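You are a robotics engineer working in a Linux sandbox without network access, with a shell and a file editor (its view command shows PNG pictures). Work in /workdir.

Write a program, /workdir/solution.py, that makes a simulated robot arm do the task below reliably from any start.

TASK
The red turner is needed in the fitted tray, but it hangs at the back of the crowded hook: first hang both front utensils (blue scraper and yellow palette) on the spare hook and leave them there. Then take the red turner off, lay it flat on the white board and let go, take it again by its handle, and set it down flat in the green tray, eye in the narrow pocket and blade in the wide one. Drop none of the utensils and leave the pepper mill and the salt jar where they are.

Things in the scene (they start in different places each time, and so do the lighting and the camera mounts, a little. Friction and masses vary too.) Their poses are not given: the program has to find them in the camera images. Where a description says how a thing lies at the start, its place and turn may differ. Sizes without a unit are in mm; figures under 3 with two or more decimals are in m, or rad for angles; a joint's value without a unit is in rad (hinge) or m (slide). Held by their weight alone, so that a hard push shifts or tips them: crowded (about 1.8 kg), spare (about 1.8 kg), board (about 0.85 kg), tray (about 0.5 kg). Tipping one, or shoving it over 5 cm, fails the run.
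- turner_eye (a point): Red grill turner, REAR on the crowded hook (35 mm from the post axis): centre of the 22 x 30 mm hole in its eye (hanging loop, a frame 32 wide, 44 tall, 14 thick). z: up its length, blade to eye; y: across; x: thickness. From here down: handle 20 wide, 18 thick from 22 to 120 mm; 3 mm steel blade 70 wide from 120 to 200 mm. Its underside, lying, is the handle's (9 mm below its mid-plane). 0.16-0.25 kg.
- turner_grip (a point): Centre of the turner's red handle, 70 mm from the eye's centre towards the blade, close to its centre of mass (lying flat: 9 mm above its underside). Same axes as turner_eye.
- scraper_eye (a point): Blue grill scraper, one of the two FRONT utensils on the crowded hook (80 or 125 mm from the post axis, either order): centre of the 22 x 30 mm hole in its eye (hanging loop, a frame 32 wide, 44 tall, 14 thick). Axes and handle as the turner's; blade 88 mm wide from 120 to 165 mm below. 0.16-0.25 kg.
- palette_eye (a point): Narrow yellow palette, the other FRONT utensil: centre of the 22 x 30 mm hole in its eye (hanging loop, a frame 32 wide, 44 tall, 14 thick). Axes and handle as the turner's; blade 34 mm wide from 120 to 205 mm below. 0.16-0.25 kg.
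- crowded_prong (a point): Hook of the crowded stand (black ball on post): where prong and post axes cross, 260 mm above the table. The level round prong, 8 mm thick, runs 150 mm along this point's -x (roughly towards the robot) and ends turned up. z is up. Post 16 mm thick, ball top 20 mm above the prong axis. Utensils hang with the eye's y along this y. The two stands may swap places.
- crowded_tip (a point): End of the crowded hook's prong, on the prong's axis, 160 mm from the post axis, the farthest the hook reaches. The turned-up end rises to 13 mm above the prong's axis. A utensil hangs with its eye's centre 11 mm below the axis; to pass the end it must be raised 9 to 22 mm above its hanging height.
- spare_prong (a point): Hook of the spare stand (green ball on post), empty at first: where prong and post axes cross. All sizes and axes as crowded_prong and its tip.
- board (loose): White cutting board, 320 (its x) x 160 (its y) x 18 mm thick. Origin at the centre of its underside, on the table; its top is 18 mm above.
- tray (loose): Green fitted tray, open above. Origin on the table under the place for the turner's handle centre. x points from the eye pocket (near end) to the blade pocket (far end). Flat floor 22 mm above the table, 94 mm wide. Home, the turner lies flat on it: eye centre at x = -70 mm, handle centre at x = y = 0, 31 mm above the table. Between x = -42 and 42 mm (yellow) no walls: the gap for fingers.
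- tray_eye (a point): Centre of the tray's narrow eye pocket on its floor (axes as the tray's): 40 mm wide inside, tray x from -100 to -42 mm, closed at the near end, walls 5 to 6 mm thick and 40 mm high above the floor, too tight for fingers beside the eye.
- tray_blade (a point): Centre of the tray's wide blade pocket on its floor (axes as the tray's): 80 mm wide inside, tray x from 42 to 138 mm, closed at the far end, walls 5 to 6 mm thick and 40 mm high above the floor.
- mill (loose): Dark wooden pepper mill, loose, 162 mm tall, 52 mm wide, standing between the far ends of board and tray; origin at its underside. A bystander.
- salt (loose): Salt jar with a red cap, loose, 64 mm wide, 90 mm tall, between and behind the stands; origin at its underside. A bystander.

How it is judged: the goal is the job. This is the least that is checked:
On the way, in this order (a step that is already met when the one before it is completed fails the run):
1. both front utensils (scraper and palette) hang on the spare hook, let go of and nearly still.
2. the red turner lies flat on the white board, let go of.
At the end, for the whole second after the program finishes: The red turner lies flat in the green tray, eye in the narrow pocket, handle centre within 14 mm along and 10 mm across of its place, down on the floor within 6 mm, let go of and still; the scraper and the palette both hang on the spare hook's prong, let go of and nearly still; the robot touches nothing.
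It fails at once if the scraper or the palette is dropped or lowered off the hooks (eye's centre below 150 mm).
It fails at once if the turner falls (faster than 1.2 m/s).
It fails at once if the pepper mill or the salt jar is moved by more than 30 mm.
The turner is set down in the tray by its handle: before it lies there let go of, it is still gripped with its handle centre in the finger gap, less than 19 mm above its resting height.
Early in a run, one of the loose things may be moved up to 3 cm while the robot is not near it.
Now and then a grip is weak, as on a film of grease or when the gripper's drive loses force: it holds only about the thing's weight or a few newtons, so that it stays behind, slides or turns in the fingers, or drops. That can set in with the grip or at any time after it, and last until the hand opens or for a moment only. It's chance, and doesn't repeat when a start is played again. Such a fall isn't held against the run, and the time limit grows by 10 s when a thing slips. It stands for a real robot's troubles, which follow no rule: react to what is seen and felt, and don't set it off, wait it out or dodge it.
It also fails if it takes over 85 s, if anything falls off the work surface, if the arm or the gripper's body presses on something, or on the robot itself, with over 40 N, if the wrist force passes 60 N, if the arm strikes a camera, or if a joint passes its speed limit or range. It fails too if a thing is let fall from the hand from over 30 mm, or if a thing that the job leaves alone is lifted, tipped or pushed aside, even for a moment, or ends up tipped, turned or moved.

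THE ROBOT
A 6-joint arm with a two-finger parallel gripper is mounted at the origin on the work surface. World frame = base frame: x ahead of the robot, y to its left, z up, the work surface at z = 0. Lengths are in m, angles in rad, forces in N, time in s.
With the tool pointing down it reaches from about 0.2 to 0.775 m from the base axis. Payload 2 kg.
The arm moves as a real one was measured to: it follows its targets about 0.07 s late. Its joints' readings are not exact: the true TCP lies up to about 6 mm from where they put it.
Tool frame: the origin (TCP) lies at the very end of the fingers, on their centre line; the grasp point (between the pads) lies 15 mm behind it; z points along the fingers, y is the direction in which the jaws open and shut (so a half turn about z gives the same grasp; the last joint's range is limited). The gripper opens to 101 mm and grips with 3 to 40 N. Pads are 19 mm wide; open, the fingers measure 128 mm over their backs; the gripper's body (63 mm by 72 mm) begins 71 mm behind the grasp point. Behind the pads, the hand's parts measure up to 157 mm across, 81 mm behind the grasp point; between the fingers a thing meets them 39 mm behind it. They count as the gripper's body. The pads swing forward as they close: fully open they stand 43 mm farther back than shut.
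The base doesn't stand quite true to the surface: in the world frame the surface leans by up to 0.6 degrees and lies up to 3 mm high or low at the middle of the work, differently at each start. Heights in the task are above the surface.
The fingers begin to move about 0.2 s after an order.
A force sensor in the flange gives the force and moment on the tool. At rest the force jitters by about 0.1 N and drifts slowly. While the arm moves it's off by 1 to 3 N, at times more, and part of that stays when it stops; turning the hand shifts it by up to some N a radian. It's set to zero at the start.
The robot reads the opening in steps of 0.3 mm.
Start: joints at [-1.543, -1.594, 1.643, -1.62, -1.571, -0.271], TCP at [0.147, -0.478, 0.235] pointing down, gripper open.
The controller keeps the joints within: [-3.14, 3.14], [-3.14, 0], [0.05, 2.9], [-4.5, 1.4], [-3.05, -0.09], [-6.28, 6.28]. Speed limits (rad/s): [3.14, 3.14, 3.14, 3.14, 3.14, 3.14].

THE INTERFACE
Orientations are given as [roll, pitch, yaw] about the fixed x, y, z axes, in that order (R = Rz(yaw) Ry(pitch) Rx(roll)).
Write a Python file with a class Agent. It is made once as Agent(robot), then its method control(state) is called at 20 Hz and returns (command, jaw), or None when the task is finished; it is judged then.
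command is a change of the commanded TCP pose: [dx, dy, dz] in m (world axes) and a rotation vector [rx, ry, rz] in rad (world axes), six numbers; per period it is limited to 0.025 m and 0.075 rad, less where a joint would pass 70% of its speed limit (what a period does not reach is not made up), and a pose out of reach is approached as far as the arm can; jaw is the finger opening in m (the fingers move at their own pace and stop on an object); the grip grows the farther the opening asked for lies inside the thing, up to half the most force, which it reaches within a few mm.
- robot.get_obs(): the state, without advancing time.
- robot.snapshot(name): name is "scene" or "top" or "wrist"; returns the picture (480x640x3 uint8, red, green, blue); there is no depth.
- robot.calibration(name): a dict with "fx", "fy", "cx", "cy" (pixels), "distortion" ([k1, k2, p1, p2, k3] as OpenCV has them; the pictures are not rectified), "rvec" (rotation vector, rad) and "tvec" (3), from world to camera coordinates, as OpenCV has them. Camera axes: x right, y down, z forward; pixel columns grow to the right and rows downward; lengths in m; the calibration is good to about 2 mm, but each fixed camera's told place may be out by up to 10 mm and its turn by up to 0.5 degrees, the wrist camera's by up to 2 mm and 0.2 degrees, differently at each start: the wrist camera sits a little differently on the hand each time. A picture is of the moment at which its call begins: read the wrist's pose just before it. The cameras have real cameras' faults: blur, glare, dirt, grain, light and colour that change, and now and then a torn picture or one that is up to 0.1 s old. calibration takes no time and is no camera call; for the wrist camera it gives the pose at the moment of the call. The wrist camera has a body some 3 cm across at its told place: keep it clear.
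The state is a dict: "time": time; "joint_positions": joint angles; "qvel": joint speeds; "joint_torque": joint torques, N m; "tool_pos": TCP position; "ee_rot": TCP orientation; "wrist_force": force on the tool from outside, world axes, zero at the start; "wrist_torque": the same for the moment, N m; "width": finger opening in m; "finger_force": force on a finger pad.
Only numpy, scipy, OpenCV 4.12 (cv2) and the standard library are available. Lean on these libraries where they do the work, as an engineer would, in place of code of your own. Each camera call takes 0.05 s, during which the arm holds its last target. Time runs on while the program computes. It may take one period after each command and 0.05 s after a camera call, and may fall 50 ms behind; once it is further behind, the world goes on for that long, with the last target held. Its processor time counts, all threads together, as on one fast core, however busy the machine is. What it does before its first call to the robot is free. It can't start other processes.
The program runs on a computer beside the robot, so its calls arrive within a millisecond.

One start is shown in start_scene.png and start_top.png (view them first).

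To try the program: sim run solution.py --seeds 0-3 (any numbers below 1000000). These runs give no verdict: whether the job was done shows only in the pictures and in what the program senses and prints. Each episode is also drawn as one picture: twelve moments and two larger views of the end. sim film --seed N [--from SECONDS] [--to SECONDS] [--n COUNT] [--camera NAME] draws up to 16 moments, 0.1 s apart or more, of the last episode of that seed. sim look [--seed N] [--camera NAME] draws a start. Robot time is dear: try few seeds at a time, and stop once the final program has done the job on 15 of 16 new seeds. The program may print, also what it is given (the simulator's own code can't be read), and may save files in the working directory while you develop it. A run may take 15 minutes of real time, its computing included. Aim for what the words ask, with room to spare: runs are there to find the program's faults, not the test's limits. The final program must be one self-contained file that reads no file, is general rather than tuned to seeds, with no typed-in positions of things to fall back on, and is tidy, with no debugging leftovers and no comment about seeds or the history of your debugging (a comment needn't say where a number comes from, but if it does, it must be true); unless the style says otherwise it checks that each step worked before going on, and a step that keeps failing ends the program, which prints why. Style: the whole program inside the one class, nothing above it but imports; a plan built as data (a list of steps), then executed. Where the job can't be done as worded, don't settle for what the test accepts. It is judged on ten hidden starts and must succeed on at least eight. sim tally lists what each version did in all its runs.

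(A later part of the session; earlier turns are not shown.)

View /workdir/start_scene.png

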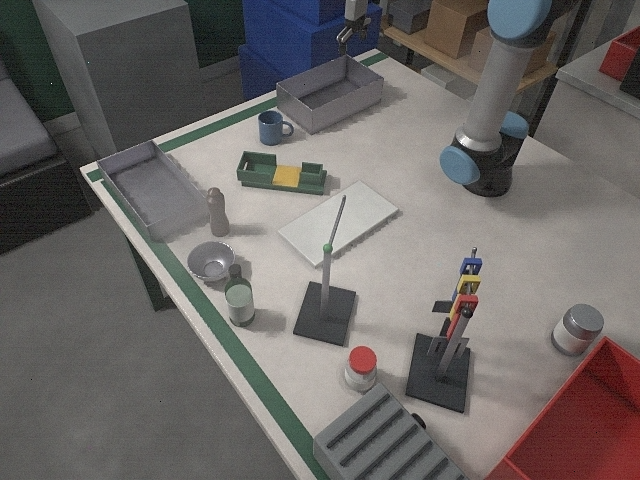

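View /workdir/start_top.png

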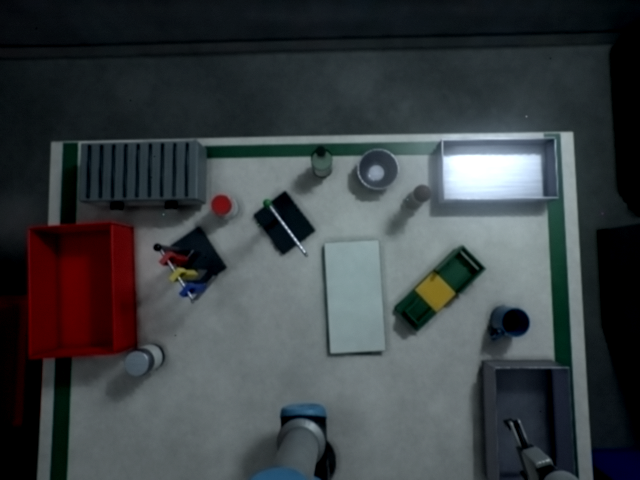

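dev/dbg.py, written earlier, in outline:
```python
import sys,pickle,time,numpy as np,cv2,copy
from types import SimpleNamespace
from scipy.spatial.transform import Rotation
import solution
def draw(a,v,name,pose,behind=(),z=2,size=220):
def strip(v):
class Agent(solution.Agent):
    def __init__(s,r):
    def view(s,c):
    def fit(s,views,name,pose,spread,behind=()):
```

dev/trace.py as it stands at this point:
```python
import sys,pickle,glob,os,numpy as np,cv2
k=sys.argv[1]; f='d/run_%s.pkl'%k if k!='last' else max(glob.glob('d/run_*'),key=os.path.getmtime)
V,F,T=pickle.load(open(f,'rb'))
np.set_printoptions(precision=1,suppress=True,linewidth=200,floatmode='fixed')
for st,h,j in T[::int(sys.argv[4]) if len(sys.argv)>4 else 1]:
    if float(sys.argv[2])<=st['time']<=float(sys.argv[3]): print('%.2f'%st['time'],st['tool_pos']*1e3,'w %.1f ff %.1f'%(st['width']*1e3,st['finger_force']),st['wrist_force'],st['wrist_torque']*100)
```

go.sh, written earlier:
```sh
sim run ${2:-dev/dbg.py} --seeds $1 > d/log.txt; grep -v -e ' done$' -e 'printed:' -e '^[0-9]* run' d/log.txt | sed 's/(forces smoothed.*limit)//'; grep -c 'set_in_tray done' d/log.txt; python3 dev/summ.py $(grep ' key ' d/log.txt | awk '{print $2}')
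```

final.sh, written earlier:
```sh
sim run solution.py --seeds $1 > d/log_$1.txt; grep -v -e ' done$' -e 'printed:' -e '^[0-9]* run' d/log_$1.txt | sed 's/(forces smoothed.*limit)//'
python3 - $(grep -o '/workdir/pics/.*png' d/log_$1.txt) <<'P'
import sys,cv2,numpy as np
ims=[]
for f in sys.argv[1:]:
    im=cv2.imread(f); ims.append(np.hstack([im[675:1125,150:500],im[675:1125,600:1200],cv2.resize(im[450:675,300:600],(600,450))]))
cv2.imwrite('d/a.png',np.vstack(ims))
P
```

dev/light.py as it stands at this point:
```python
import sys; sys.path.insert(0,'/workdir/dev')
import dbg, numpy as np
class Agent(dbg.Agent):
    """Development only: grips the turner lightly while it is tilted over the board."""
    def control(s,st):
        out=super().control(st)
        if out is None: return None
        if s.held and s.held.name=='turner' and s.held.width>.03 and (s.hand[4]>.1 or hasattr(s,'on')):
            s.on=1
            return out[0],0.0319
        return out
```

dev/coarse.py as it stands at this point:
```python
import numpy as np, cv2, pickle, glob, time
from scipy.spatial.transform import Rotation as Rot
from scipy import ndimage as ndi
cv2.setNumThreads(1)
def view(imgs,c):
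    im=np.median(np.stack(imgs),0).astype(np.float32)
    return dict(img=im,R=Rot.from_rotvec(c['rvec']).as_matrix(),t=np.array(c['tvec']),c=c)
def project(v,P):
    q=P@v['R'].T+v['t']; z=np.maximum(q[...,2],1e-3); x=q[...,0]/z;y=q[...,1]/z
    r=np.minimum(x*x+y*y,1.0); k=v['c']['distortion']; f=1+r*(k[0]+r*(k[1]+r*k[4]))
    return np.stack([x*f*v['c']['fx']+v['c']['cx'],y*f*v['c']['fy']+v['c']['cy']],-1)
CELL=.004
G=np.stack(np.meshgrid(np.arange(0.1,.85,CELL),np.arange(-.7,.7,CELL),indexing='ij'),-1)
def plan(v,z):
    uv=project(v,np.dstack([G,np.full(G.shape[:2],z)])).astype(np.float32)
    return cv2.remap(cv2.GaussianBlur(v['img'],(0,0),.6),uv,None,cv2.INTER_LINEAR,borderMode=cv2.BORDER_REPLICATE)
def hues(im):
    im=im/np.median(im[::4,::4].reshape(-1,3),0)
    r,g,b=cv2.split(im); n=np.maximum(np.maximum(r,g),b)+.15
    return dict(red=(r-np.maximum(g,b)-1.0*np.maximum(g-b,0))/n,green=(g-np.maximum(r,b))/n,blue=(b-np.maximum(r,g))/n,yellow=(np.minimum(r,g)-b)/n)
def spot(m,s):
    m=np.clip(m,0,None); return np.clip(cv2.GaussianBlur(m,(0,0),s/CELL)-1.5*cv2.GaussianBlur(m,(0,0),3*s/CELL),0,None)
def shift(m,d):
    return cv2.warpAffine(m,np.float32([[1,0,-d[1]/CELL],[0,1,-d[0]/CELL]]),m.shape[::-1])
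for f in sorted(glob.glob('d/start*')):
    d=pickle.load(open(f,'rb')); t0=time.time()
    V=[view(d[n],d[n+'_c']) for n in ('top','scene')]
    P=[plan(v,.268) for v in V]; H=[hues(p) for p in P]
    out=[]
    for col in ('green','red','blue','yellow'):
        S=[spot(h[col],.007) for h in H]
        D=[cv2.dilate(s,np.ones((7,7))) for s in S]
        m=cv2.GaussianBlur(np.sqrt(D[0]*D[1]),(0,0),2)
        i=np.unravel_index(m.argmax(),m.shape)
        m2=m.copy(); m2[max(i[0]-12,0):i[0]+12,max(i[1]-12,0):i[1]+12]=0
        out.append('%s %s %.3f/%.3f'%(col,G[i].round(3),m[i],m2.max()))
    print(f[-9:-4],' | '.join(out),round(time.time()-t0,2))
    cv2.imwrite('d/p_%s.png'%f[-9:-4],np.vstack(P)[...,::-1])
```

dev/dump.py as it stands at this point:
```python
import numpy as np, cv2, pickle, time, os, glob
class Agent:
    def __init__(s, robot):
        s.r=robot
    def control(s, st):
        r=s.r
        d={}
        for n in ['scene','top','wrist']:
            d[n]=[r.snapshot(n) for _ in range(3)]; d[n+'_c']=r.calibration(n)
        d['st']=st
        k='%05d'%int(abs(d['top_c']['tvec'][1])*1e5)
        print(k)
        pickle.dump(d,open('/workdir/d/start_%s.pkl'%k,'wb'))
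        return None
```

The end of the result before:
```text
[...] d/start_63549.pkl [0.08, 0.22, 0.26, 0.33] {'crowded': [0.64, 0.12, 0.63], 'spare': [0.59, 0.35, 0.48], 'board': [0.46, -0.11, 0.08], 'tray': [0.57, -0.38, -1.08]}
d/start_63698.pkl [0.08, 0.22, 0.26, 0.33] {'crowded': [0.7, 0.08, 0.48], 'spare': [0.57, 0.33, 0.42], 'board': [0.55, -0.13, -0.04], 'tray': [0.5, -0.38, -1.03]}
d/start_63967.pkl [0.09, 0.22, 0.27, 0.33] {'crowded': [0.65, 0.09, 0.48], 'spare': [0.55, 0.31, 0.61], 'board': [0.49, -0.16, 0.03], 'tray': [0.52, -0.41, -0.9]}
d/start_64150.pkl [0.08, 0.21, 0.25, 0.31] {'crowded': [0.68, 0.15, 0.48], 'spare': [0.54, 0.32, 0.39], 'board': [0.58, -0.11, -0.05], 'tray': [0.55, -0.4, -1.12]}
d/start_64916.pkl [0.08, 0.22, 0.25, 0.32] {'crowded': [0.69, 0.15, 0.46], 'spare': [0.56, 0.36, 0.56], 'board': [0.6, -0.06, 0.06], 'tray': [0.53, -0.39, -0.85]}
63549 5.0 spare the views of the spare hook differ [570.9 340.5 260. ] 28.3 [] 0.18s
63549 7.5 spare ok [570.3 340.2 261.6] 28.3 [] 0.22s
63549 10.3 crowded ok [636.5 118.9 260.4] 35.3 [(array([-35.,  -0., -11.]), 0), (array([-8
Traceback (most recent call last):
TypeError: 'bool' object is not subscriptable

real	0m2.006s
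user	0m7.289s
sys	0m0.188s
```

```bash
cd /workdir; md5sum solution.py; bash dev/final.sh 200-203; cp d/a.png d/b.png; bash dev/final.sh 204-207; python3 -c "
import cv2,numpy as np
a=np.hstack([cv2.imread('d/b.png'),cv2.imread('d/a.png')]); cv2.imwrite('d/a.png',cv2.resize(a,None,fx=.64,fy=.64,interpolation=cv2.INTER_AREA))"
```

View /workdir/d/a.png

```text
025899de6163efb384c92f501bd42ebd  solution.py
seed 200: ran (61.62 s, 1.02 s of it while the program computed)
  peaks : {'wrist_N': 12.12, 'joint_speed': 0.53}
    the turner lies -0.3 mm along and -0.5 mm across from its place
seed 201: ran (70.28 s, 1.52 s of it while the program computed)
  peaks : {'wrist_N': 18.46, 'joint_speed': 0.53}
     54.4 s  take turner failed: the turner is no longer in the hand
    the turner lies -0.6 mm along and 0.3 mm across from its place
seed 202: ran (62.49 s, 1.04 s of it while the program computed)
  peaks : {'wrist_N': 12.15, 'joint_speed': 0.54}
    the turner lies -1.3 mm along and 0.3 mm across from its place
seed 203: ran (27.04 s, 1.04 s of it while the program computed)
  peaks : {'wrist_N': 3.76, 'joint_speed': 0.7}
     12.0 s  measure_crowded failed: the crowded hook is not recognised
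     16.5 s  measure_crowded failed: the crowded hook is not recognised
     21.1 s  measure_crowded failed: the crowded hook is not recognised
     25.5 s  measure_crowded failed: the crowded hook is not recognised
    giving up after 4 tries: the crowded hook is not recognised
seed 200 drawn, picture: /workdir/pics/film_50_200.png
seed 201 drawn, picture: /workdir/pics/film_50_201.png
seed 202 drawn, picture: /workdir/pics/film_50_202.png
seed 203 drawn, picture: /workdir/pics/film_50_203.png
seed 204: ran (66.86 s, 1.16 s of it while the program computed)
  peaks : {'wrist_N': 11.6, 'joint_speed': 0.57}
      5.0 s  measure_spare failed: the spare hook is not recognised
     14.4 s  take palette failed: the palette is slipping in the fingers
    the turner lies -0.9 mm along and -0.3 mm across from its place
seed 205: ran (63.11 s, 1.01 s of it while the program computed)
  peaks : {'wrist_N': 11.95, 'joint_speed': 0.56}
     12.3 s  take palette failed: the palette caught on the crowded hook's end
    the turner lies -0.6 mm along and 0.0 mm across from its place
seed 206: ran (60.12 s, 1.02 s of it while the program computed)
  peaks : {'wrist_N': 14.32, 'joint_speed': 0.54}
    the turner lies -0.6 mm along and -0.4 mm across from its place
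seed 207: ran (63.92 s, 1.17 s of it while the program computed)
  peaks : {'wrist_N': 10.67, 'joint_speed': 0.56}
      5.0 s  measure_spare failed: the views of the spare hook differ
    the turner lies -0.9 mm along and -0.4 mm across from its place
seed 204 drawn, picture: /workdir/pics/film_54_204.png
seed 205 drawn, picture: /workdir/pics/film_54_205.png
seed 206 drawn, picture: /workdir/pics/film_54_206.png
seed 207 drawn, picture: /workdir/pics/film_54_207.png
```

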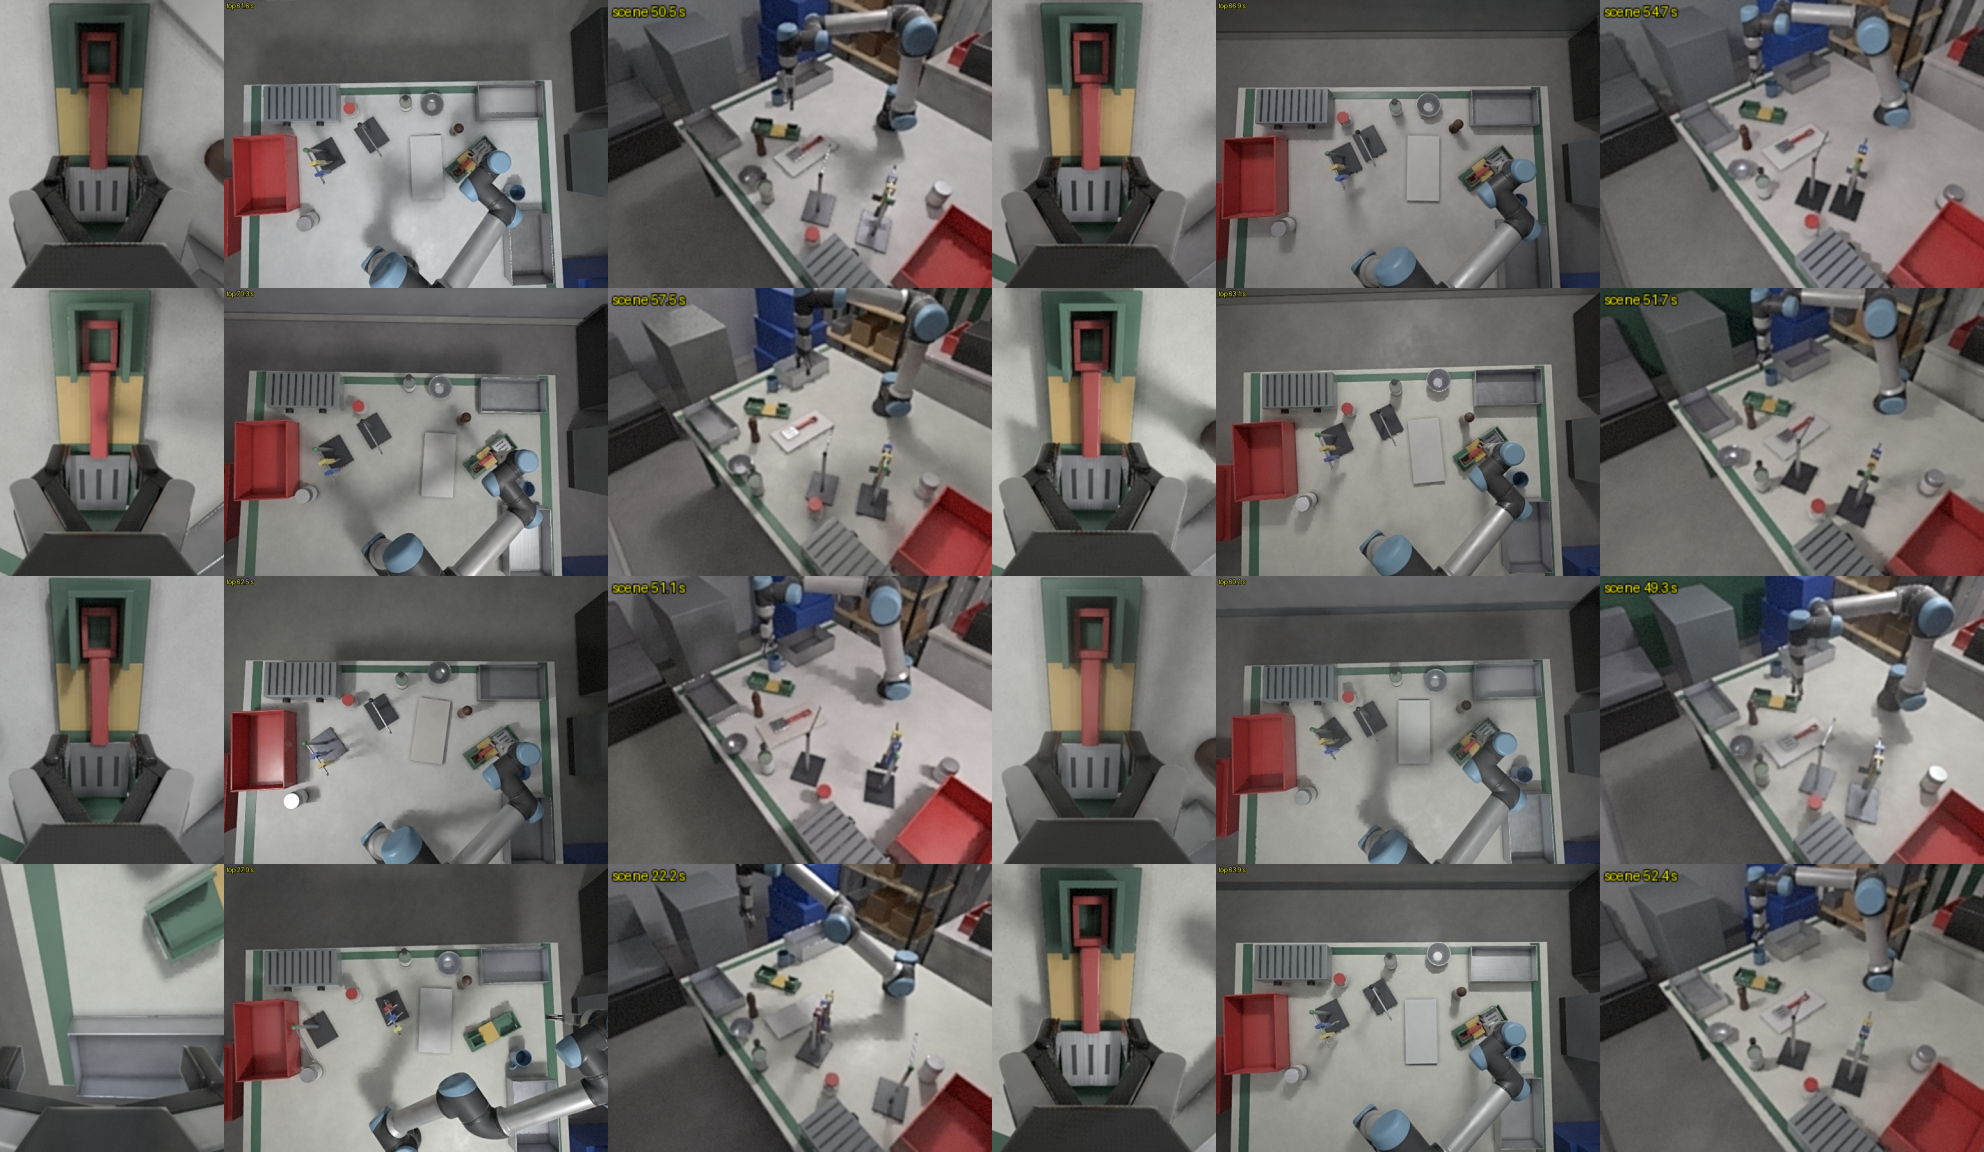

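```bash
cd /workdir; sed -i "s/k='%05d'%int(abs(d\['top_c'\]\['tvec'\]\[1\])\*1e5)/k='%05d'%int(abs(d['top_c']['tvec'][1])*1e5)/" dev/dump.py; sim run dev/dump.py --seeds 203,300-326 | grep -v -e peaks -e printed | tr '\n' ' ' | sed 's/: ran (1.75 s) *//g'; OMP_NUM_THREADS=1 python3 - <<'E'
import sys; sys.path.insert(0,'/workdir/dev')
from dbg import *
import glob
for f in sorted(glob.glob('d/start*')):
    d=pickle.load(open(f,'rb'))
    class R:
        i=0
        def calibration(s,n): return d[n+'_c']
        def snapshot(s,n): s.i+=1; return d[n][s.i%3]
    a=solution.Agent(R()); V=[a.view('top'),a.view('scene')]; o=[]
    for c in ('green','red','blue','yellow'):
        m=a.spots(V,c,.268,.007); p=a.peak(m); m2=m*(np.linalg.norm(a.grid-p,axis=-1)>.05)
        o.append('%s %s %.3f/%.3f'%(c[0],p.round(2),m.max(),m2.max()))
    print(f[-9:-4],' | '.join(o))
E
bash dev/go.sh 205; python3 dev/trace.py last 10.3 13 1
```

```text
seed 20363250 seed 30061537 seed 30164914 seed 30264795 seed 30361426 seed 30462396 seed 30562654 seed 30662441 seed 30765043 seed 30861338 seed 30963134 seed 31062593 seed 31165368 seed 31260530 seed 31365299 seed 31461683 seed 31562936 seed 31662637 seed 31763260 seed 31860891 seed 31963763 seed 32063416 seed 32163999 seed 32263859 seed 32361278 seed 32462762 seed 32563563 seed 32664361 28 run 60519 g [0.57 0.36] 0.093/0.021 | r [0.66 0.11] 0.220/0.069 | b [0.58 0.06] 0.158/0.032 | y [0.62 0.08] 0.154/0.014
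60530 g [0.51 0.27] 0.094/0.047 | r [0.64 0.05] 0.230/0.010 | b [0.55 0.01] 0.170/0.023 | y [0.59 0.03] 0.162/0.003
60891 g [0.56 0.35] 0.088/0.035 | r [0.63 0.08] 0.220/0.068 | b [0.59 0.06] 0.141/0.004 | y [0.54 0.04] 0.145/0.001
61214 g [0.68 0.14] 0.120/0.024 | r [0.48 0.34] 0.203/0.026 | b [0.45 0.32] 0.161/0.019 | y [0.41 0.29] 0.127/0.014
61278 g [0.65 0.15] 0.107/0.022 | r [0.5  0.34] 0.177/0.001 | b [0.43 0.29] 0.140/0.026 | y [0.46 0.32] 0.136/0.006
61338 g [0.7  0.14] 0.092/0.027 | r [0.49 0.24] 0.182/0.017 | b [0.42 0.2 ] 0.143/0.014 | y [0.46 0.22] 0.138/0.012
61426 g [0.69 0.12] 0.134/0.042 | r [0.56 0.27] 0.218/0.055 | b [0.52 0.26] 0.162/0.026 | y [0.48 0.24] 0.144/0.036
61537 g [0.69 0.08] 0.102/0.030 | r [0.5  0.29] 0.177/0.003 | b [0.46 0.27] 0.132/0.010 | y [0.41 0.25] 0.121/0.011
61683 g [0.69 0.12] 0.108/0.032 | r [0.58 0.3 ] 0.126/0.008 | b [0.55 0.29] 0.093/0.006 | y [0.51 0.27] 0.094/0.012
62396 g [0.52 0.3 ] 0.071/0.009 | r [0.62 0.11] 0.175/0.042 | b [0.54 0.06] 0.137/0.031 | y [0.58 0.08] 0.145/0.012
62441 g [0.68 0.07] 0.105/0.047 | r [0.54 0.31] 0.183/0.002 | b [0.48 0.26] 0.114/0.004 | y [0.51 0.28] 0.134/0.042
62494 g [0.69 0.1 ] 0.113/0.011 | r [0.48 0.36] 0.126/0.001 | b [0.44 0.33] 0.109/0.034 | y [0.4 0.3] 0.068/0.022
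62593 g [0.51 0.32] 0.090/0.036 | r [0.64 0.09] 0.137/0.109 | b [0.6  0.06] 0.110/0.030 | y [0.56 0.04] 0.131/0.024
62637 g [0.64 0.15] 0.081/0.016 | r [0.57 0.3 ] 0.184/0.047 | b [0.53 0.28] 0.145/0.016 | y [0.49 0.26] 0.143/0.008
62654 g [0.66 0.08] 0.118/0.041 | r [0.51 0.32] 0.219/0.003 | b [0.47 0.3 ] 0.147/0.008 | y [0.44 0.28] 0.157/0.035
62762 g [0.68 0.11] 0.108/0.036 | r [0.6  0.32] 0.192/0.017 | b [0.56 0.31] 0.148/0.055 | y [0.52 0.29] 0.147/0.012
62773 g [0.59 0.37] 0.082/0.015 | r [0.66 0.03] 0.135/0.001 | b [0.57 0.01] 0.104/0.018 | y [0.62 0.02] 0.078/0.001
62922 g [0.55 0.34] 0.129/0.035 | r [0.66 0.11] 0.155/0.100 | b [0.62 0.08] 0.090/0.011 | y [0.59 0.06] 0.103/0.019
62936 g [0.54 0.29] 0.114/0.035 | r [0.66 0.13] 0.207/0.080 | b [0.6  0.08] 0.158/0.002 | y [0.63 0.1 ] 0.122/0.006
63101 g [0.65 0.11] 0.123/0.009 | r [0.54 0.29] 0.208/0.051 | b [0.5  0.27] 0.157/0.042 | y [0.46 0.26] 0.158/0.005
63134 g [0.58 0.31] 0.062/0.030 | r [0.68 0.07] 0.211/0.058 | b [0.64 0.05] 0.145/0.025 | y [0.6  0.03] 0.162/0.006
63200 g [0.67 0.1 ] 0.099/0.017 | r [0.56 0.35] 0.181/0.005 | b [0.49 0.3 ] 0.132/0.013 | y [0.53 0.33] 0.141/0.004
63250 g [0.57 0.42] 0.074/0.038 | r [0.64 0.07] 0.005/0.003 | b [0.21 0.05] 0.013/0.003 | y [ 0.74 -0.24] 0.013/0.010
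63260 g [0.7 0.1] 0.117/0.029 | r [0.54 0.28] 0.132/0.041 | b [0.5  0.25] 0.108/0.009 | y [0.47 0.22] 0.105/0.035
63416 g [0.68 0.11] 0.062/0.007 | r [0.48 0.28] 0.193/0.011 | b [0.43 0.26] 0.135/0.022 | y [0.4  0.24] 0.121/0.013
63549 g [0.59 0.35] 0.096/0.031 | r [0.61 0.1 ] 0.194/0.002 | b [0.54 0.04] 0.164/0.036 | y [0.58 0.07] 0.173/0.008
63563 g [0.52 0.28] 0.100/0.038 | r [0.61 0.03] 0.201/0.011 | b [ 0.53 -0.02] 0.154/0.042 | y [0.57 0.  ] 0.133/0.033
63698 g [0.56 0.33] 0.081/0.036 | r [0.66 0.07] 0.205/0.030 | b [0.59 0.03] 0.145/0.003 | y [0.63 0.04] 0.145/0.013
63763 g [0.63 0.11] 0.099/0.025 | r [0.54 0.36] 0.178/0.030 | b [0.5  0.33] 0.140/0.030 | y [0.47 0.31] 0.124/0.029
63859 g [0.63 0.1 ] 0.102/0.014 | r [0.56 0.34] 0.188/0.009 | b [0.52 0.31] 0.138/0.017 | y [0.48 0.29] 0.139/0.007
63967 g [0.55 0.31] 0.058/0.014 | r [0.63 0.07] 0.148/0.106 | b [0.58 0.05] 0.124/0.037 | y [0.54 0.03] 0.144/0.024
63999 g [0.65 0.07] 0.104/0.025 | r [0.58 0.34] 0.194/0.046 | b [0.54 0.32] 0.139/0.025 | y [0.5 0.3] 0.161/0.066
64150 g [0.54 0.32] 0.121/0.054 | r [0.65 0.13] 0.200/0.005 | b [0.58 0.09] 0.159/0.038 | y [0.61 0.11] 0.144/0.009
64361 g [0.62 0.33] 0.082/0.007 | r [0.63 0.11] 0.130/0.020 | b [0.56 0.05] 0.122/0.028 | y [0.6  0.08] 0.102/0.005
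64795 g [0.66 0.08] 0.103/0.032 | r [0.48 0.33] 0.169/0.000 | b [0.41 0.28] 0.126/0.040 | y [0.44 0.3 ] 0.115/0.003
64914 g [0.66 0.07] 0.085/0.027 | r [0.52 0.37] 0.106/0.037 | b [0.46 0.31] 0.111/0.034 | y [0.49 0.34] 0.109/0.037
64916 g [0.56 0.36] 0.089/0.024 | r [0.66 0.14] 0.193/0.001 | b [0.58 0.1 ] 0.133/0.035 | y [0.62 0.12] 0.125/0.004
65043 g [0.57 0.28] 0.114/0.036 | r [0.66 0.06] 0.216/0.016 | b [0.59 0.01] 0.185/0.036 | y [0.62 0.03] 0.164/0.019
65299 g [0.61 0.34] 0.090/0.024 | r [0.64 0.1 ] 0.143/0.011 | b [0.55 0.05] 0.113/0.042 | y [0.6  0.08] 0.103/0.005
65368 g [0.58 0.36] 0.118/0.015 | r [0.63 0.05] 0.223/0.003 | b [0.56 0.  ] 0.153/0.036 | y [0.6  0.02] 0.157/0.011
seed 205: ran (69.71 s, 1.21 s of it while the program computed)
  peaks : {'wrist_N': 15.4, 'joint_speed': 0.56}
    key 62565
     12.2 s  take palette failed: the palette is slipping in the fingers
     42.8 s  take turner failed: the turner is slipping in the fingers
    the turner lies -0.9 mm along and 0.1 mm across from its place
seed 205 drawn, picture: /workdir/pics/film_83_205.png
1
62565 sp69(z258) sp85 sp80 sp63 cr65(z257) cr65 cr70 cr70 pa57 pa63[-18] pa49[-19] pa69[-0] pa60 pa80[-18] pa70[-18] pa71[-18] pa84[-18] sp91 pa72[-18] pa79[-18] sp78 pa73 sc81 sc81[-18] sc81[-18] sc74[-18] sc80[-18] sp87 sc79[-18] sc79[-18] sp76 sc84 tu65(z246) tu74[-18] tu54[-9] tu79[1] tu79(z246) tu76[-18] tu77[-18] tu78[-18] tu72[-18] bo97 tu75[-18] tu86(z23) tr64(z-4) tu80(z24) tu84[-4] tu85[-3] tu84[-3] tr60 tu79(z27) END [-0.9  0.1 31.4] 0.2
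10.32 [578.8   7.9 228.3] w 40.2 ff 0.0 [-2.0 -0.4  0.7] [-2.3  1.5 -1.1]
10.38 [578.8   7.9 228.3] w 33.8 ff 0.0 [-2.1 -0.3  0.7] [-2.9  0.6 -1.3]
10.43 [578.9   7.9 228.5] w 31.9 ff 18.8 [-2.0  0.0  2.0] [ 5.4 -4.6 -0.0]
10.47 [578.9   7.9 228.5] w 31.9 ff 18.8 [-2.1 -0.3  2.2] [-0.9 -4.5 -2.3]
10.53 [578.9   7.9 228.5] w 31.9 ff 18.8 [-2.0 -0.1  2.0] [-1.8 -2.0  0.0]
10.72 [578.8   7.9 228.4] w 31.9 ff 6.5 [-1.7 -0.7  0.1] [-3.3 -8.7 -1.3]
10.78 [578.8   7.9 228.6] w 31.9 ff 6.4 [-1.8 -0.2 -0.1] [-1.8  2.8 -1.6]
10.82 [578.8   7.9 229.5] w 31.9 ff 6.4 [-2.0 -0.9 -0.8] [ 2.2 10.2 -4.5]
10.88 [578.9   7.9 231.2] w 31.9 ff 6.4 [-2.4 -0.6 -0.1] [ 5.5 10.2 -1.2]
10.93 [579.1   7.8 233.4] w 31.9 ff 6.3 [-2.7 -0.5 -1.4] [ 5.3 11.9 -4.5]
10.97 [579.4   7.8 235.6] w 31.9 ff 5.9 [-2.1 -0.0 -0.7] [ 4.3  9.7 -2.8]
11.03 [579.6   7.7 237.9] w 31.9 ff 5.4 [-2.4 -1.1 -0.6] [ 2.7  9.9 -5.2]
11.07 [579.8   7.7 240.1] w 31.9 ff 6.0 [-2.1 -0.8  0.2] [ 5.5  8.3 -5.9]
11.12 [579.9   7.6 242.0] w 31.9 ff 6.0 [-2.4 -0.8  0.1] [ 5.8  9.7 -4.3]
11.18 [580.1   7.6 243.4] w 31.9 ff 6.0 [-1.8 -1.0 -0.1] [ 5.7  8.4 -5.1]
11.22 [580.1   7.6 243.9] w 31.9 ff 6.0 [-2.5 -0.9 -0.4] [ 4.7  8.8 -5.3]
11.28 [580.1   7.6 244.0] w 31.9 ff 6.0 [-1.8 -1.1 -0.5] [ 1.3  0.7 -4.9]
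11.32 [580.1   7.6 244.0] w 31.9 ff 6.0 [-1.5 -1.4 -0.5] [ 0.5 -7.8 -5.6]
11.38 [580.1   7.6 244.0] w 31.9 ff 6.0 [-1.5 -1.2 -0.5] [ 0.8 -8.3 -4.4]
11.66 [580.1   7.6 244.0] w 31.9 ff 6.0 [-1.5 -1.2 -0.4] [ 0.1 -9.1 -5.5]
11.71 [580.1   7.5 244.0] w 31.9 ff 6.0 [-1.7 -1.0 -0.5] [-1.1 -7.6 -4.4]
11.76 [580.1   7.6 244.0] w 31.9 ff 6.0 [-1.6 -1.1 -0.4] [ 0.1 -7.2 -6.7]
11.81 [580.1   7.6 244.0] w 31.9 ff 6.0 [-1.5 -1.0 -0.5] [ 1.2 -9.5 -5.4]
11.86 [580.1   7.6 244.0] w 31.9 ff 6.0 [-1.7 -1.2 -0.4] [ 0.3 -7.9 -6.0]
11.91 [580.1   7.6 244.0] w 31.9 ff 6.0 [-1.6 -1.1 -0.3] [ 0.4 -9.4 -5.5]
11.96 [580.1   7.6 244.0] w 31.9 ff 6.0 [-1.4 -1.1 -0.4] [-0.6 -8.9 -4.8]
12.01 [580.1   7.5 244.0] w 37.0 ff 0.0 [-2.1 -1.2 -0.0] [-3.2  3.5 -4.4]
12.06 [580.1   7.5 244.0] w 43.1 ff 0.0 [-2.1 -1.1  0.1] [-3.8  3.3 -6.3]
12.11 [580.1   7.6 244.0] w 49.4 ff 0.0 [-1.9 -1.2  0.1] [-3.0  5.2 -5.9]
12.16 [580.1   7.5 244.0] w 55.8 ff 0.0 [-2.0 -1.1  0.1] [-0.8  4.9 -5.8]
12.21 [580.0   7.6 244.1] w 58.1 ff 0.0 [-2.2 -1.5 -0.6] [-1.9  4.6 -6.1]
12.26 [579.9   7.6 245.2] w 58.1 ff 0.0 [-2.7 -1.5 -1.5] [-1.3  5.3 -5.1]
12.31 [579.8   7.6 249.0] w 58.1 ff 0.0 [-2.6 -1.2 -2.5] [-2.7  4.9 -7.1]
12.36 [579.7   7.6 257.2] w 58.1 ff 0.0 [-2.2 -1.3 -2.9] [-1.1  6.8 -5.1]
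12.41 [579.8   7.5 269.0] w 58.1 ff 0.0 [-1.4 -0.8 -0.2] [-0.7  4.7 -3.9]
12.46 [580.0   7.3 281.2] w 58.1 ff 0.0 [-2.4 -1.5  1.4] [-2.2  6.0 -5.5]
12.51 [580.1   7.1 290.3] w 58.1 ff 0.0 [-1.0 -1.9  2.2] [-3.4  3.5 -4.2]
12.56 [580.1   7.0 295.0] w 58.1 ff 0.0 [-2.0 -1.2  1.4] [-0.2  5.0 -3.9]
12.61 [579.9   7.0 296.4] w 58.1 ff 0.0 [-1.5 -0.9 -0.0] [-1.2  6.2 -3.4]
12.66 [579.8   7.0 296.5] w 58.1 ff 0.0 [-1.5 -0.8 -0.1] [-2.9  4.9 -3.1]
12.71 [579.7   7.0 296.4] w 58.1 ff 0.0 [-1.5 -0.6 -0.3] [-2.0  2.0 -3.8]
12.76 [579.7   7.0 296.4] w 58.1 ff 0.0 [-1.8 -0.4 -0.1] [-2.8  3.5 -3.1]
12.96 [579.7   7.0 296.3] w 58.1 ff 0.0 [-1.6 -0.6  0.1] [-1.9  2.1 -2.3]
```

```bash
cd /workdir && sed -n 1,420p solution.py
```

```bash
cd /workdir && sed -n 420,800p solution.py
```

```bash
cd /workdir && sed -n 800,1200p solution.py; cat dev/tcoarse.py; cat dev/final.sh; cat dev/ed.py
```

```text
import itertools
from collections import Counter
from types import SimpleNamespace

import cv2
import numpy as np
from scipy.optimize import least_squares
from scipy.spatial.transform import Rotation


class Agent:
    """Clears the crowded hook, then moves the red turner via the board into its tray.

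    The fixed cameras give rough places; the wrist camera gives exact ones, by fitting
    solid models to its pictures. Poses are 4 x 4 matrices; a utensil's has its origin in
    the eye. A hand pose is (x, y, z, yaw, tilt): yaw points away from the camera's side
    of the hand, and tilt swings the fingers from straight down towards that direction.
    Whatever takes time is a generator that yields one command per control period.
    """

    DT = 0.05
    TRIES = 4               # failures of one step that end the program
    CELL = 0.004            # cell of the plan views made from the fixed cameras
    HOOKS = ("crowded", "spare")
    PRONG_Z = 0.260
    PRONG_REACH = 0.160
    BEFORE_END = 0.133      # from the post: an eye here is just short of the turned-up end
    HANGING = -0.011        # a hanging eye's centre relative to the prong's axis
    PASSING = 0.0045        # the same in the middle of the range that passes the end
    OVER_HOOKS = 0.335      # TCP height that clears the stands
    FREE_RADIUS = 0.43      # a level turner gripped this near the base clears the mill
    EYE_DEPTH = 0.018       # TCP beyond the centre of a hanging eye when gripping it
    WRIST_TO_GRIP = 0.22    # lever from the force sensor to the pads
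    EYE_WIDTH = 0.032
    HANDLE_WIDTH = 0.020
    HANDLE_AT = 0.070       # handle's centre from the eye's centre
    HALF_THICK = 0.009      # a lying utensil's mid-plane above its support
    BOARD_TOP = 0.018
    TRAY_FLOOR = 0.022
    UTENSILS = {            # colour, blade width, length below the eye's centre
        "turner": ("red", 0.070, 0.200),
        "scraper": ("blue", 0.088, 0.165),
        "palette": ("yellow", 0.034, 0.205),
    }

    class StepFailed(Exception):
        pass

    def __init__(self, robot):
        cv2.setNumThreads(1)
        self.robot = robot
        self.models = self.build_models()
        self.grid = np.stack(np.meshgrid(np.arange(0.1, 0.85, self.CELL),
                                         np.arange(-0.7, 0.7, self.CELL), indexing="ij"), -1)
        self.poses = {}         # latest world pose of each thing
        self.order = []         # the two front utensils, outermost first
        self.astray = set()     # utensils that are no longer where they were last seen
        self.held = None        # the utensil in the hand: name, pose in the tool frame, width
        self.failures = 0       # of the current step
        self.state = None
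        self.hand = None        # commanded hand pose
        self.jaw = 0.1
        self.program = self.main()

    def control(self, state):
        self.state = state
        if self.hand is None:
            self.hand = np.r_[state["tool_pos"], state["ee_rot"][2] + np.pi, 0.0]
        command = next(self.program, None)
        return None if command is None else (command, self.jaw)

    # ------------------------------------------------------------------ the plan

    def main(self):
        if (yield from self.execute([(self.survey, (), False)])):
            yield from self.execute(self.build_plan())

    def build_plan(self):
        """Steps as (action, arguments, whether it needs the grip made by the step before)."""
        first, second = self.order
        return [
            (self.measure_spare, (), False),
            (self.measure_crowded, (), False),
            (self.take, (first,), False),
            (self.hang, (first, 0.060), True),
            (self.take, (second,), False),
            (self.hang, (second, 0.108), True),
            (self.take, ("turner",), False),
            (self.lay_on_board, (), True),
            (self.measure_tray, (), False),
            (self.take, ("turner",), False),
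            (self.set_in_tray, (), True),
        ]

    def execute(self, plan):
        """Run a plan. A failed step is repeated, after taking the utensil again if need be."""
        failures = Counter()
        index = 0
        while index < len(plan):
            action, arguments, needs_grip = plan[index]
            label = " ".join([action.__name__, *map(str, arguments)])
            self.failures = failures[index]
            try:
                yield from action(*arguments)
            except self.StepFailed as why:
                print(f"{self.state['time']:5.1f} s  {label} failed: {why}")
                failures[index] += 1
                if failures[index] == self.TRIES:
                    print(f"giving up after {self.TRIES} tries: {why}")
                    return False
                if needs_grip and self.held is None:
                    index -= 1
            else:
                print(f"{self.state['time']:5.1f} s  {label} done")
                index += 1
        return True

    def require(self, condition, why):
        if not condition:
            raise self.StepFailed(why)

    # ------------------------------------------------------------------ measuring steps

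    def survey(self):
        """Find everything roughly with the two fixed cameras."""
        yield from self.wait(self.DT)
        views = [self.view("top"), self.view("scene")]
        self.find_crowded(views)
        self.find_spare(views)
        self.find_tray(views)
        self.find_board(views)

    def look_around(self, pose, along, across, height, count=3):
        """Wrist views of a thing from its nearer side, its other side and the middle."""
        height += 0.01 * self.failures
        spots = [np.r_[self.at(pose, along, side, 0)[:2], height, self.yaw_of(pose), 0] for side in (-across, across)]
        spots.sort(key=lambda spot: np.linalg.norm(spot[:2] - self.hand[:2]))
        self.jaw = 0.1
        views = []
        for spot in [*spots, np.mean(spots, axis=0)][:count]:
            yield from self.move(self.route(spot, height), speed=0.48)
            views.append((yield from self.look()))
        return views

    def measure_spare(self):
        views = yield from self.look_around(self.poses["spare"], -0.055, 0.06, self.OVER_HOOKS)
        pose = self.search(views[2:], "spare", self.poses["spare"], x=(0.048, 0.004), y=(0.048, 0.002), rz=(0.3, 0.015))
        self.settle_hook(views, "spare", pose)

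    def measure_crowded(self):
        """The red eye, next to the post, leads to the hook."""
        views = yield from self.look_around(self.poses["crowded"], -0.055, 0.06, self.OVER_HOOKS)
        names = self.hanging_on("crowded")
        hook = self.poses["crowded"].copy()
        hook[2, 3] = self.poses["spare"][2, 3]
        self.move_hook("crowded", hook)
        turner = self.search(views[2:], "turner", self.poses["turner"], names[1:],
                             x=(0.048, 0.002), y=(0.048, 0.002), rz=(0.3, 0.15))
        self.move_hook("crowded", self.pose((turner - self.poses["turner"])[:3, 3]) @ hook)
        hook = self.search(views, "crowded", self.poses["crowded"], names, x=(0.012, 0.004), y=(0.014, 0.002),
                           z=(0.003, 0.003), rz=(0.3, 0.015))
        self.settle_hook(views, "crowded", hook)

    def settle_hook(self, views, hook, pose):
        """Fit a hook to all views, which agree only if it stood still while they were taken."""
        self.move_hook(hook, pose)
        behind = self.hanging_on(hook)
        pose = self.search(views, hook, pose, behind, x=(0.008, 0.002), y=(0.004, 0.001), z=(0.009, 0.0015),
                           rz=(0.03, 0.01))
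        pose, _ = self.fit(views, hook, pose, (0.005, 0.005, 0.005, 0, 0.002, 0.05), behind)
        for view in views:
            alone, match = self.fit_hook(view, hook, pose, behind)
            self.require(match > 0.45, f"the {hook} hook is not recognised")
            x, y, _ = self.at(np.linalg.inv(pose) @ alone, -self.PRONG_REACH, 0, 0)
            self.require(abs(x + self.PRONG_REACH) < 0.004 and abs(y) < 0.0012, f"the views of the {hook} hook differ")
        self.move_hook(hook, pose)

    def move_hook(self, hook, pose):
        """Note a hook's new pose, and take along what hangs on it."""
        for name in self.hanging_on(hook):
            self.poses[name] = pose @ np.linalg.inv(self.poses[hook]) @ self.poses[name]
        self.poses[hook] = pose

    def hanging_on(self, hook):
        """The utensils on a hook, from the post outwards."""
        names = [name for name in self.UTENSILS
                 if self.hook_through(self.poses[name]) == hook and not (self.held and self.held.name == name)]
        return sorted(names, key=lambda name: -self.local(hook, self.poses[name])[0])

    def recheck_spare(self):
        """Look at the spare hook past the held utensil, as the stand may have been moved."""
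        gap = self.local("spare", self.poses["crowded"] @ self.pose((-0.13, 0, 0)))[1]
        spare, names = self.poses["spare"], self.hanging_on("spare")
        side = np.sign(gap) * min(0.12, abs(gap) / 2 + 0.01)
        front, beside = (np.r_[self.at(spare, x, side, 0)[:2], self.OVER_HOOKS, self.yaw_of(spare), self.hand[4]]
                         for x in (-0.21, -0.125 + 0.01 * self.failures))
        yield from self.move([*self.draw_in(self.hand, 0, np.hypot(*front[:2])), front, beside], speed=0.3, blend=0.4)
        views = yield from self.check_held()
        pose = self.search(views, "spare", spare, names, x=(0.036, 0.004), y=(0.036, 0.002), rz=(0.27, 0.01))
        pose, match = self.fit_hook(views[0], "spare", pose, names)
        self.require(match > 0.5, "the spare hook is not recognised")
        self.move_hook("spare", pose)

    def measure_board(self):
        """Carry the held utensil over the board's near half and measure the board from there."""
        board = self.poses["board"]
        along = -0.12 - 0.02 * self.failures
        over = np.r_[self.at(board, along, 0, 0)[:2], self.PRONG_Z + 0.01, self.yaw_of(board), 0]
        yield from self.move(self.round_tips(over), speed=0.3, blend=0.5)
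        views = yield from self.check_held()
        board = self.search(views, "board", board, x=(0.054, 0.003), y=(0.054, 0.003), rz=(0.2, 0.025))
        board = self.search(views, "board", board, x=(0.008, 0.002), y=(0.008, 0.002), rz=(0.03, 0.01))
        board, match = self.fit(views, "board", board, (0.01, 0.01, 0, 0, 0, 0.05))
        self.require(match > 0.35, "the board is not recognised")
        board[2, 3] = np.mean([self.poses[hook][2, 3] for hook in self.HOOKS]) - self.PRONG_Z
        self.poses["board"] = board

    def measure_tray(self):
        views = yield from self.look_around(self.poses["tray"], 0, 0.05, 0.21, count=2)
        tray = self.search(views, "tray", self.poses["tray"], x=(0.052, 0.004), y=(0.052, 0.004), rz=(0.3, 0.03))
        tray = self.search(views, "tray", tray, x=(0.006, 0.002), y=(0.004, 0.001), z=(0.010, 0.002), rz=(0.03, 0.01))
        tray, match = self.fit(views, "tray", tray, (0.005, 0.005, 0.005, 0.001, 0.001, 0.05))
        self.require(match > 0.4, "the tray is not recognised")
        self.poses["tray"] = tray

    # ------------------------------------------------------------------ taking a utensil

    def take(self, name):
        """Get a utensil into the hand from wherever it is, on a hook or lying."""
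        if self.held is None:
            expected = self.poses[name]
            hook = self.hook_through(expected)
            undisturbed = hook == "crowded" and name not in self.astray
            seen = hook and (yield from self.see_hanging(name, hook))
            x, y, _ = (np.linalg.inv(expected) @ self.poses[name])[:3, 3]
            if undisturbed and (not seen or abs(x) > 0.008 or abs(y) > 0.003):
                print(f"the {name} is not where it hung: measuring the crowded hook again")
                self.poses[name] = expected
                yield from self.measure_crowded()
                seen = yield from self.see_hanging(name, hook)
                self.require(seen, f"the {name} is not seen on the crowded hook")
            if seen:
                yield from self.lift_on_hook(name, hook)
            else:
                if hook or name in self.astray:
                    yield from self.find_fallen(name)
                yield from self.lift_lying(name)
        if self.hook_through(self.held_pose()) == "crowded":
            yield from self.slide_off()
        if name != "turner" and self.held.width == self.HANDLE_WIDTH:
            yield from self.put_in_the_open()
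        if name != "turner" and abs(self.held_lean()) > 0.35:
            yield from self.stand_up()

    def hook_through(self, eye):
        """The hook whose prong passes through an eye, if any."""
        for hook in self.HOOKS:
            x, y, z = self.local(hook, eye)
            if -self.PRONG_REACH - 0.008 < x < 0 and abs(y) < 0.02 and abs(z) < 0.04:
                return hook
        return None

    def see_hanging(self, name, hook):
        """Look at a utensil from just above its hook; returns whether it hangs there."""
        x = max(self.local(hook, self.poses[name])[0], -0.14)
        expected = self.poses[hook] @ self.pose((x, 0, self.HANGING))
        above = np.r_[self.at(expected, 0, 0, 0.05), self.yaw_of(expected), 0]
        self.jaw = 0.058
        yield from self.move(self.route(above, above[2] + 0.015), speed=0.4)
        views = [(yield from self.look())]
        pose, match = self.fit_hanging(views, name, expected, 0.06 if name in self.astray else 0.016, [hook])
        if match > 0.45:
            self.poses[name] = pose
            self.astray.discard(name)
        return match > 0.45

    def lift_on_hook(self, name, hook):
        """Grip a hanging eye from above, square to its twist, and raise it off the prong."""
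        x, y, _ = self.local(hook, self.poses[name])
        eye = self.pose(self.at(self.poses[hook], x, y, self.HANGING), self.yaw_of(self.poses[name]))
        grip = np.r_[self.at(eye, 0, 0, -self.EYE_DEPTH), self.yaw_of(eye), 0]
        clear = yield from self.move([grip + (0, 0, 0.05, 0, 0), grip], speed=0.12, limit=5)
        self.require(clear, f"the fingers met something above the {name}")
        yield from self.close(name, eye, self.EYE_WIDTH)
        yield from self.move([self.on_hook(hook, x, self.PASSING)], speed=0.05, blend=0.2, turn_speed=0.7)
        yield from self.check_on_hook(hook)

    def check_on_hook(self, hook):
        """With the prong through the eye: if the eye has slipped, leave it hanging there."""
        name, before = self.held.name, self.held.pose
        views = yield from self.check_held()
        slipped = self.held.pose[2, 3] - before[2, 3] > 0.006 or abs(self.held_lean()) > 0.35
        if slipped or (hook == "crowded" and self.grip_is_weak()):
            self.astray.add(name)
            yield from self.leave_on_hook(hook)
            raise self.StepFailed(f"the {name} is slipping in the fingers")
        return views

    def leave_on_hook(self, hook):
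        drop = self.local(hook, self.held_pose())[2] - self.HANGING - 0.002
        yield from self.move([self.hand - (0, 0, max(drop, 0), 0, 0)], speed=0.035, blend=0.15, limit=5)
        yield from self.open(0.058)

    def slide_off(self):
        """Draw the raised eye along the crowded prong and over its end."""
        name = self.held.name
        if abs(self.local("crowded", self.held_pose())[0] + self.BEFORE_END) > 0.015 or self.failures:
            clear = yield from self.move([self.on_hook("crowded", -self.BEFORE_END, self.PASSING)],
                                         speed=0.1, limit=5, sideways=2)
            yield from self.check_on_hook("crowded")
            self.require(clear, f"the {name} rubbed on the crowded hook")
        path = [self.on_hook("crowded", x, self.PASSING) for x in (-self.BEFORE_END, -self.PRONG_REACH - 0.022)]
        clear = yield from self.move(path, speed=0.06, blend=0.2, limit=4, sideways=1.5)
        if not clear:
            yield from self.move(path[:1], speed=0.06, blend=0.2)
            yield from self.check_on_hook("crowded")
        self.require(clear, f"the {name} caught on the crowded hook's end")

    def find_fallen(self, name):
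        """Look down from above for a utensil that has left the hand."""
        self.astray.add(name)
        place = self.poses[name][:2, 3]
        yield from self.move([np.r_[self.hand[:2], max(self.OVER_HOOKS, self.hand[2]), self.hand[3], 0]], speed=0.3)
        self.jaw = 0.1
        for outwards, turn in ((-0.05, 0.0), (-0.17, 0.15), (0.07, -0.1)):
            radius, yaw = np.clip(np.linalg.norm(place) + outwards, 0.28, 0.68), self.bearing(place) + turn
            spot = np.array([radius * np.cos(yaw), radius * np.sin(yaw), 0.36, yaw, 0])
            yield from self.move(self.route(spot, self.OVER_HOOKS), speed=0.35)
            view = yield from self.look()
            fits = [self.fit_lying([view], name, guess, anyhow=True) for guess in self.lying_guesses(view, name)]
            pose, match = max(fits, key=lambda fit: fit[1], default=(None, 0))
            if match > 0.55:
                self.poses[name] = pose
                return
        raise self.StepFailed(f"the {name} is nowhere to be seen")

    def lift_lying(self, name):
        """Pick up a lying utensil: the turner by its handle, the others by the eye if there is room."""
        pose = self.poses[name]
        grips = [(0, self.EYE_WIDTH)] if name != "turner" else []
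        grips += [(along, self.HANDLE_WIDTH) for along in (-self.HANDLE_AT, -0.095, -0.045)]
        grips = [grip for grip in grips if self.room_for(self.over_lying(pose, grip[0], 0)) > 0]
        self.require(grips, f"the {name} lies too near a stand to be reached")
        along, width = grips[0]
        fallen = name in self.astray
        self.jaw = width + 0.026
        hover = self.over_lying(pose, along, 0.08)
        aside = max((hover + np.r_[side * pose[:2, 1], 0.02, 0, 0] for side in (-0.03, 0.03)), key=self.room_for)
        views = []
        for spot in [aside, hover] if fallen else [hover]:
            yield from self.move(self.route(spot, self.hand[2]), speed=0.4)
            views.append((yield from self.look()))
        pose, match = self.fit_lying(views, name, pose, anyhow=fallen)
        self.astray.add(name)
        self.require(match > 0.45, f"the {name} is not where it was expected")
        self.poses[name] = pose
        clear = yield from self.move([self.over_lying(pose, along, 0.035 if fallen else 0.015)], speed=0.1, limit=6)
        if clear:
            clear = yield from self.move([self.over_lying(pose, along, -0.0045)], speed=0.025 if fallen else 0.05,
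                                         blend=0.1, limit=4)
        if not clear:
            yield from self.move([self.hand + (0, 0, 0.03, 0, 0)], speed=0.1)
            raise self.StepFailed(f"the fingers met something beside the {name}")
        self.astray.discard(name)
        yield from self.close(name, pose, width)
        before = self.held.pose
        yield from self.move([self.hand + (0, 0, 0.015, 0, 0)], speed=0.06, blend=0.2)
        yield from self.check_held()
        slip = self.at(self.held.pose, 0, 0, along)[2] - self.at(before, 0, 0, along)[2]
        if slip > 0.004 or self.grip_is_weak():
            yield from self.move([self.hand - (0, 0, 0.014, 0, 0)], speed=0.04, blend=0.15, limit=5)
            yield from self.open(width + 0.026)
            self.poses[name] = pose
            raise self.StepFailed(f"the {name} is slipping in the fingers")

    def room_for(self, hand):
        """Clearance, seen from above, of an upright hand and its camera from the hooks and what hangs there."""
        camera = hand[:2] - 0.096 * np.array([np.cos(hand[3]), np.sin(hand[3])])
        obstacles = []
        for hook in self.HOOKS:
            obstacles += [(self.at(self.poses[hook], x, 0, 0), 0.008) for x in np.linspace(-self.PRONG_REACH, 0, 9)]
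            obstacles += [(self.poses[name][:3, 3], self.UTENSILS[name][1] / 2) for name in self.hanging_on(hook)]
        return min(np.linalg.norm(place[:2] - part) - radius - size
                   for place, radius in obstacles for part, size in ((hand[:2], 0.052), (camera, 0.03)))

    def put_in_the_open(self):
        """Carry a level utensil towards the base and put it down, to take it again by the eye."""
        name = self.held.name
        yield from self.move(self.draw_in(self.hand, 0.01, 0.33), speed=0.2)
        yield from self.move([np.r_[self.hand[:2], -0.004, self.hand[3:]]], speed=0.025, blend=0.1, limit=3)
        yield from self.open(self.EYE_WIDTH + 0.026)
        yield from self.move([self.hand + (0, 0, 0.06, 0, 0)], speed=0.25)
        yield from self.lift_lying(name)

    def stand_up(self):
        """Turn a utensil that sticks out from the fingers to hang straight down.

        Its blade is stood against the board's near edge and the eye is swung up over it.
        """
        name = self.held.name
        self.require(self.held.width == self.EYE_WIDTH, f"the {name} is not held by its eye")
        length = self.UTENSILS[name][2]
        yield from self.move(self.draw_in(self.hand, 0.06, 0.34), speed=0.2, blend=0.4)
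        yield from self.measure_board()
        board, lean = self.poses["board"], self.held_lean()
        yaw = self.yaw_of(board)
        start = min(0.5, lean)

        def standing(angle, tilt, gap):
            eye = self.at(board, -0.162 - gap - length * np.sin(angle), 0, 0.008 + length * np.cos(angle))
            return self.hand_at(eye, yaw, tilt)

        ready = standing(start, start - lean, 0.015)
        yield from self.move([ready + (0, 0, 0.05, 0, 0), ready], speed=0.2, limit=8)
        self.jaw = self.state["width"] - 0.001
        yield from self.move([standing(start * left, (start - lean) * left, 0) for left in np.linspace(1, 0, 7)],
                             speed=0.1, turn_speed=0.7, limit=10)
        self.jaw = self.held.width - 0.012
        self.held.pose = self.nudged(self.held.pose, (0, 0, 0, 0, lean, 0))
        yield from self.move([standing(0, 0, 0.01), standing(0, 0, 0.01) + (0, 0, 0.05, 0, 0)], speed=0.15)
```

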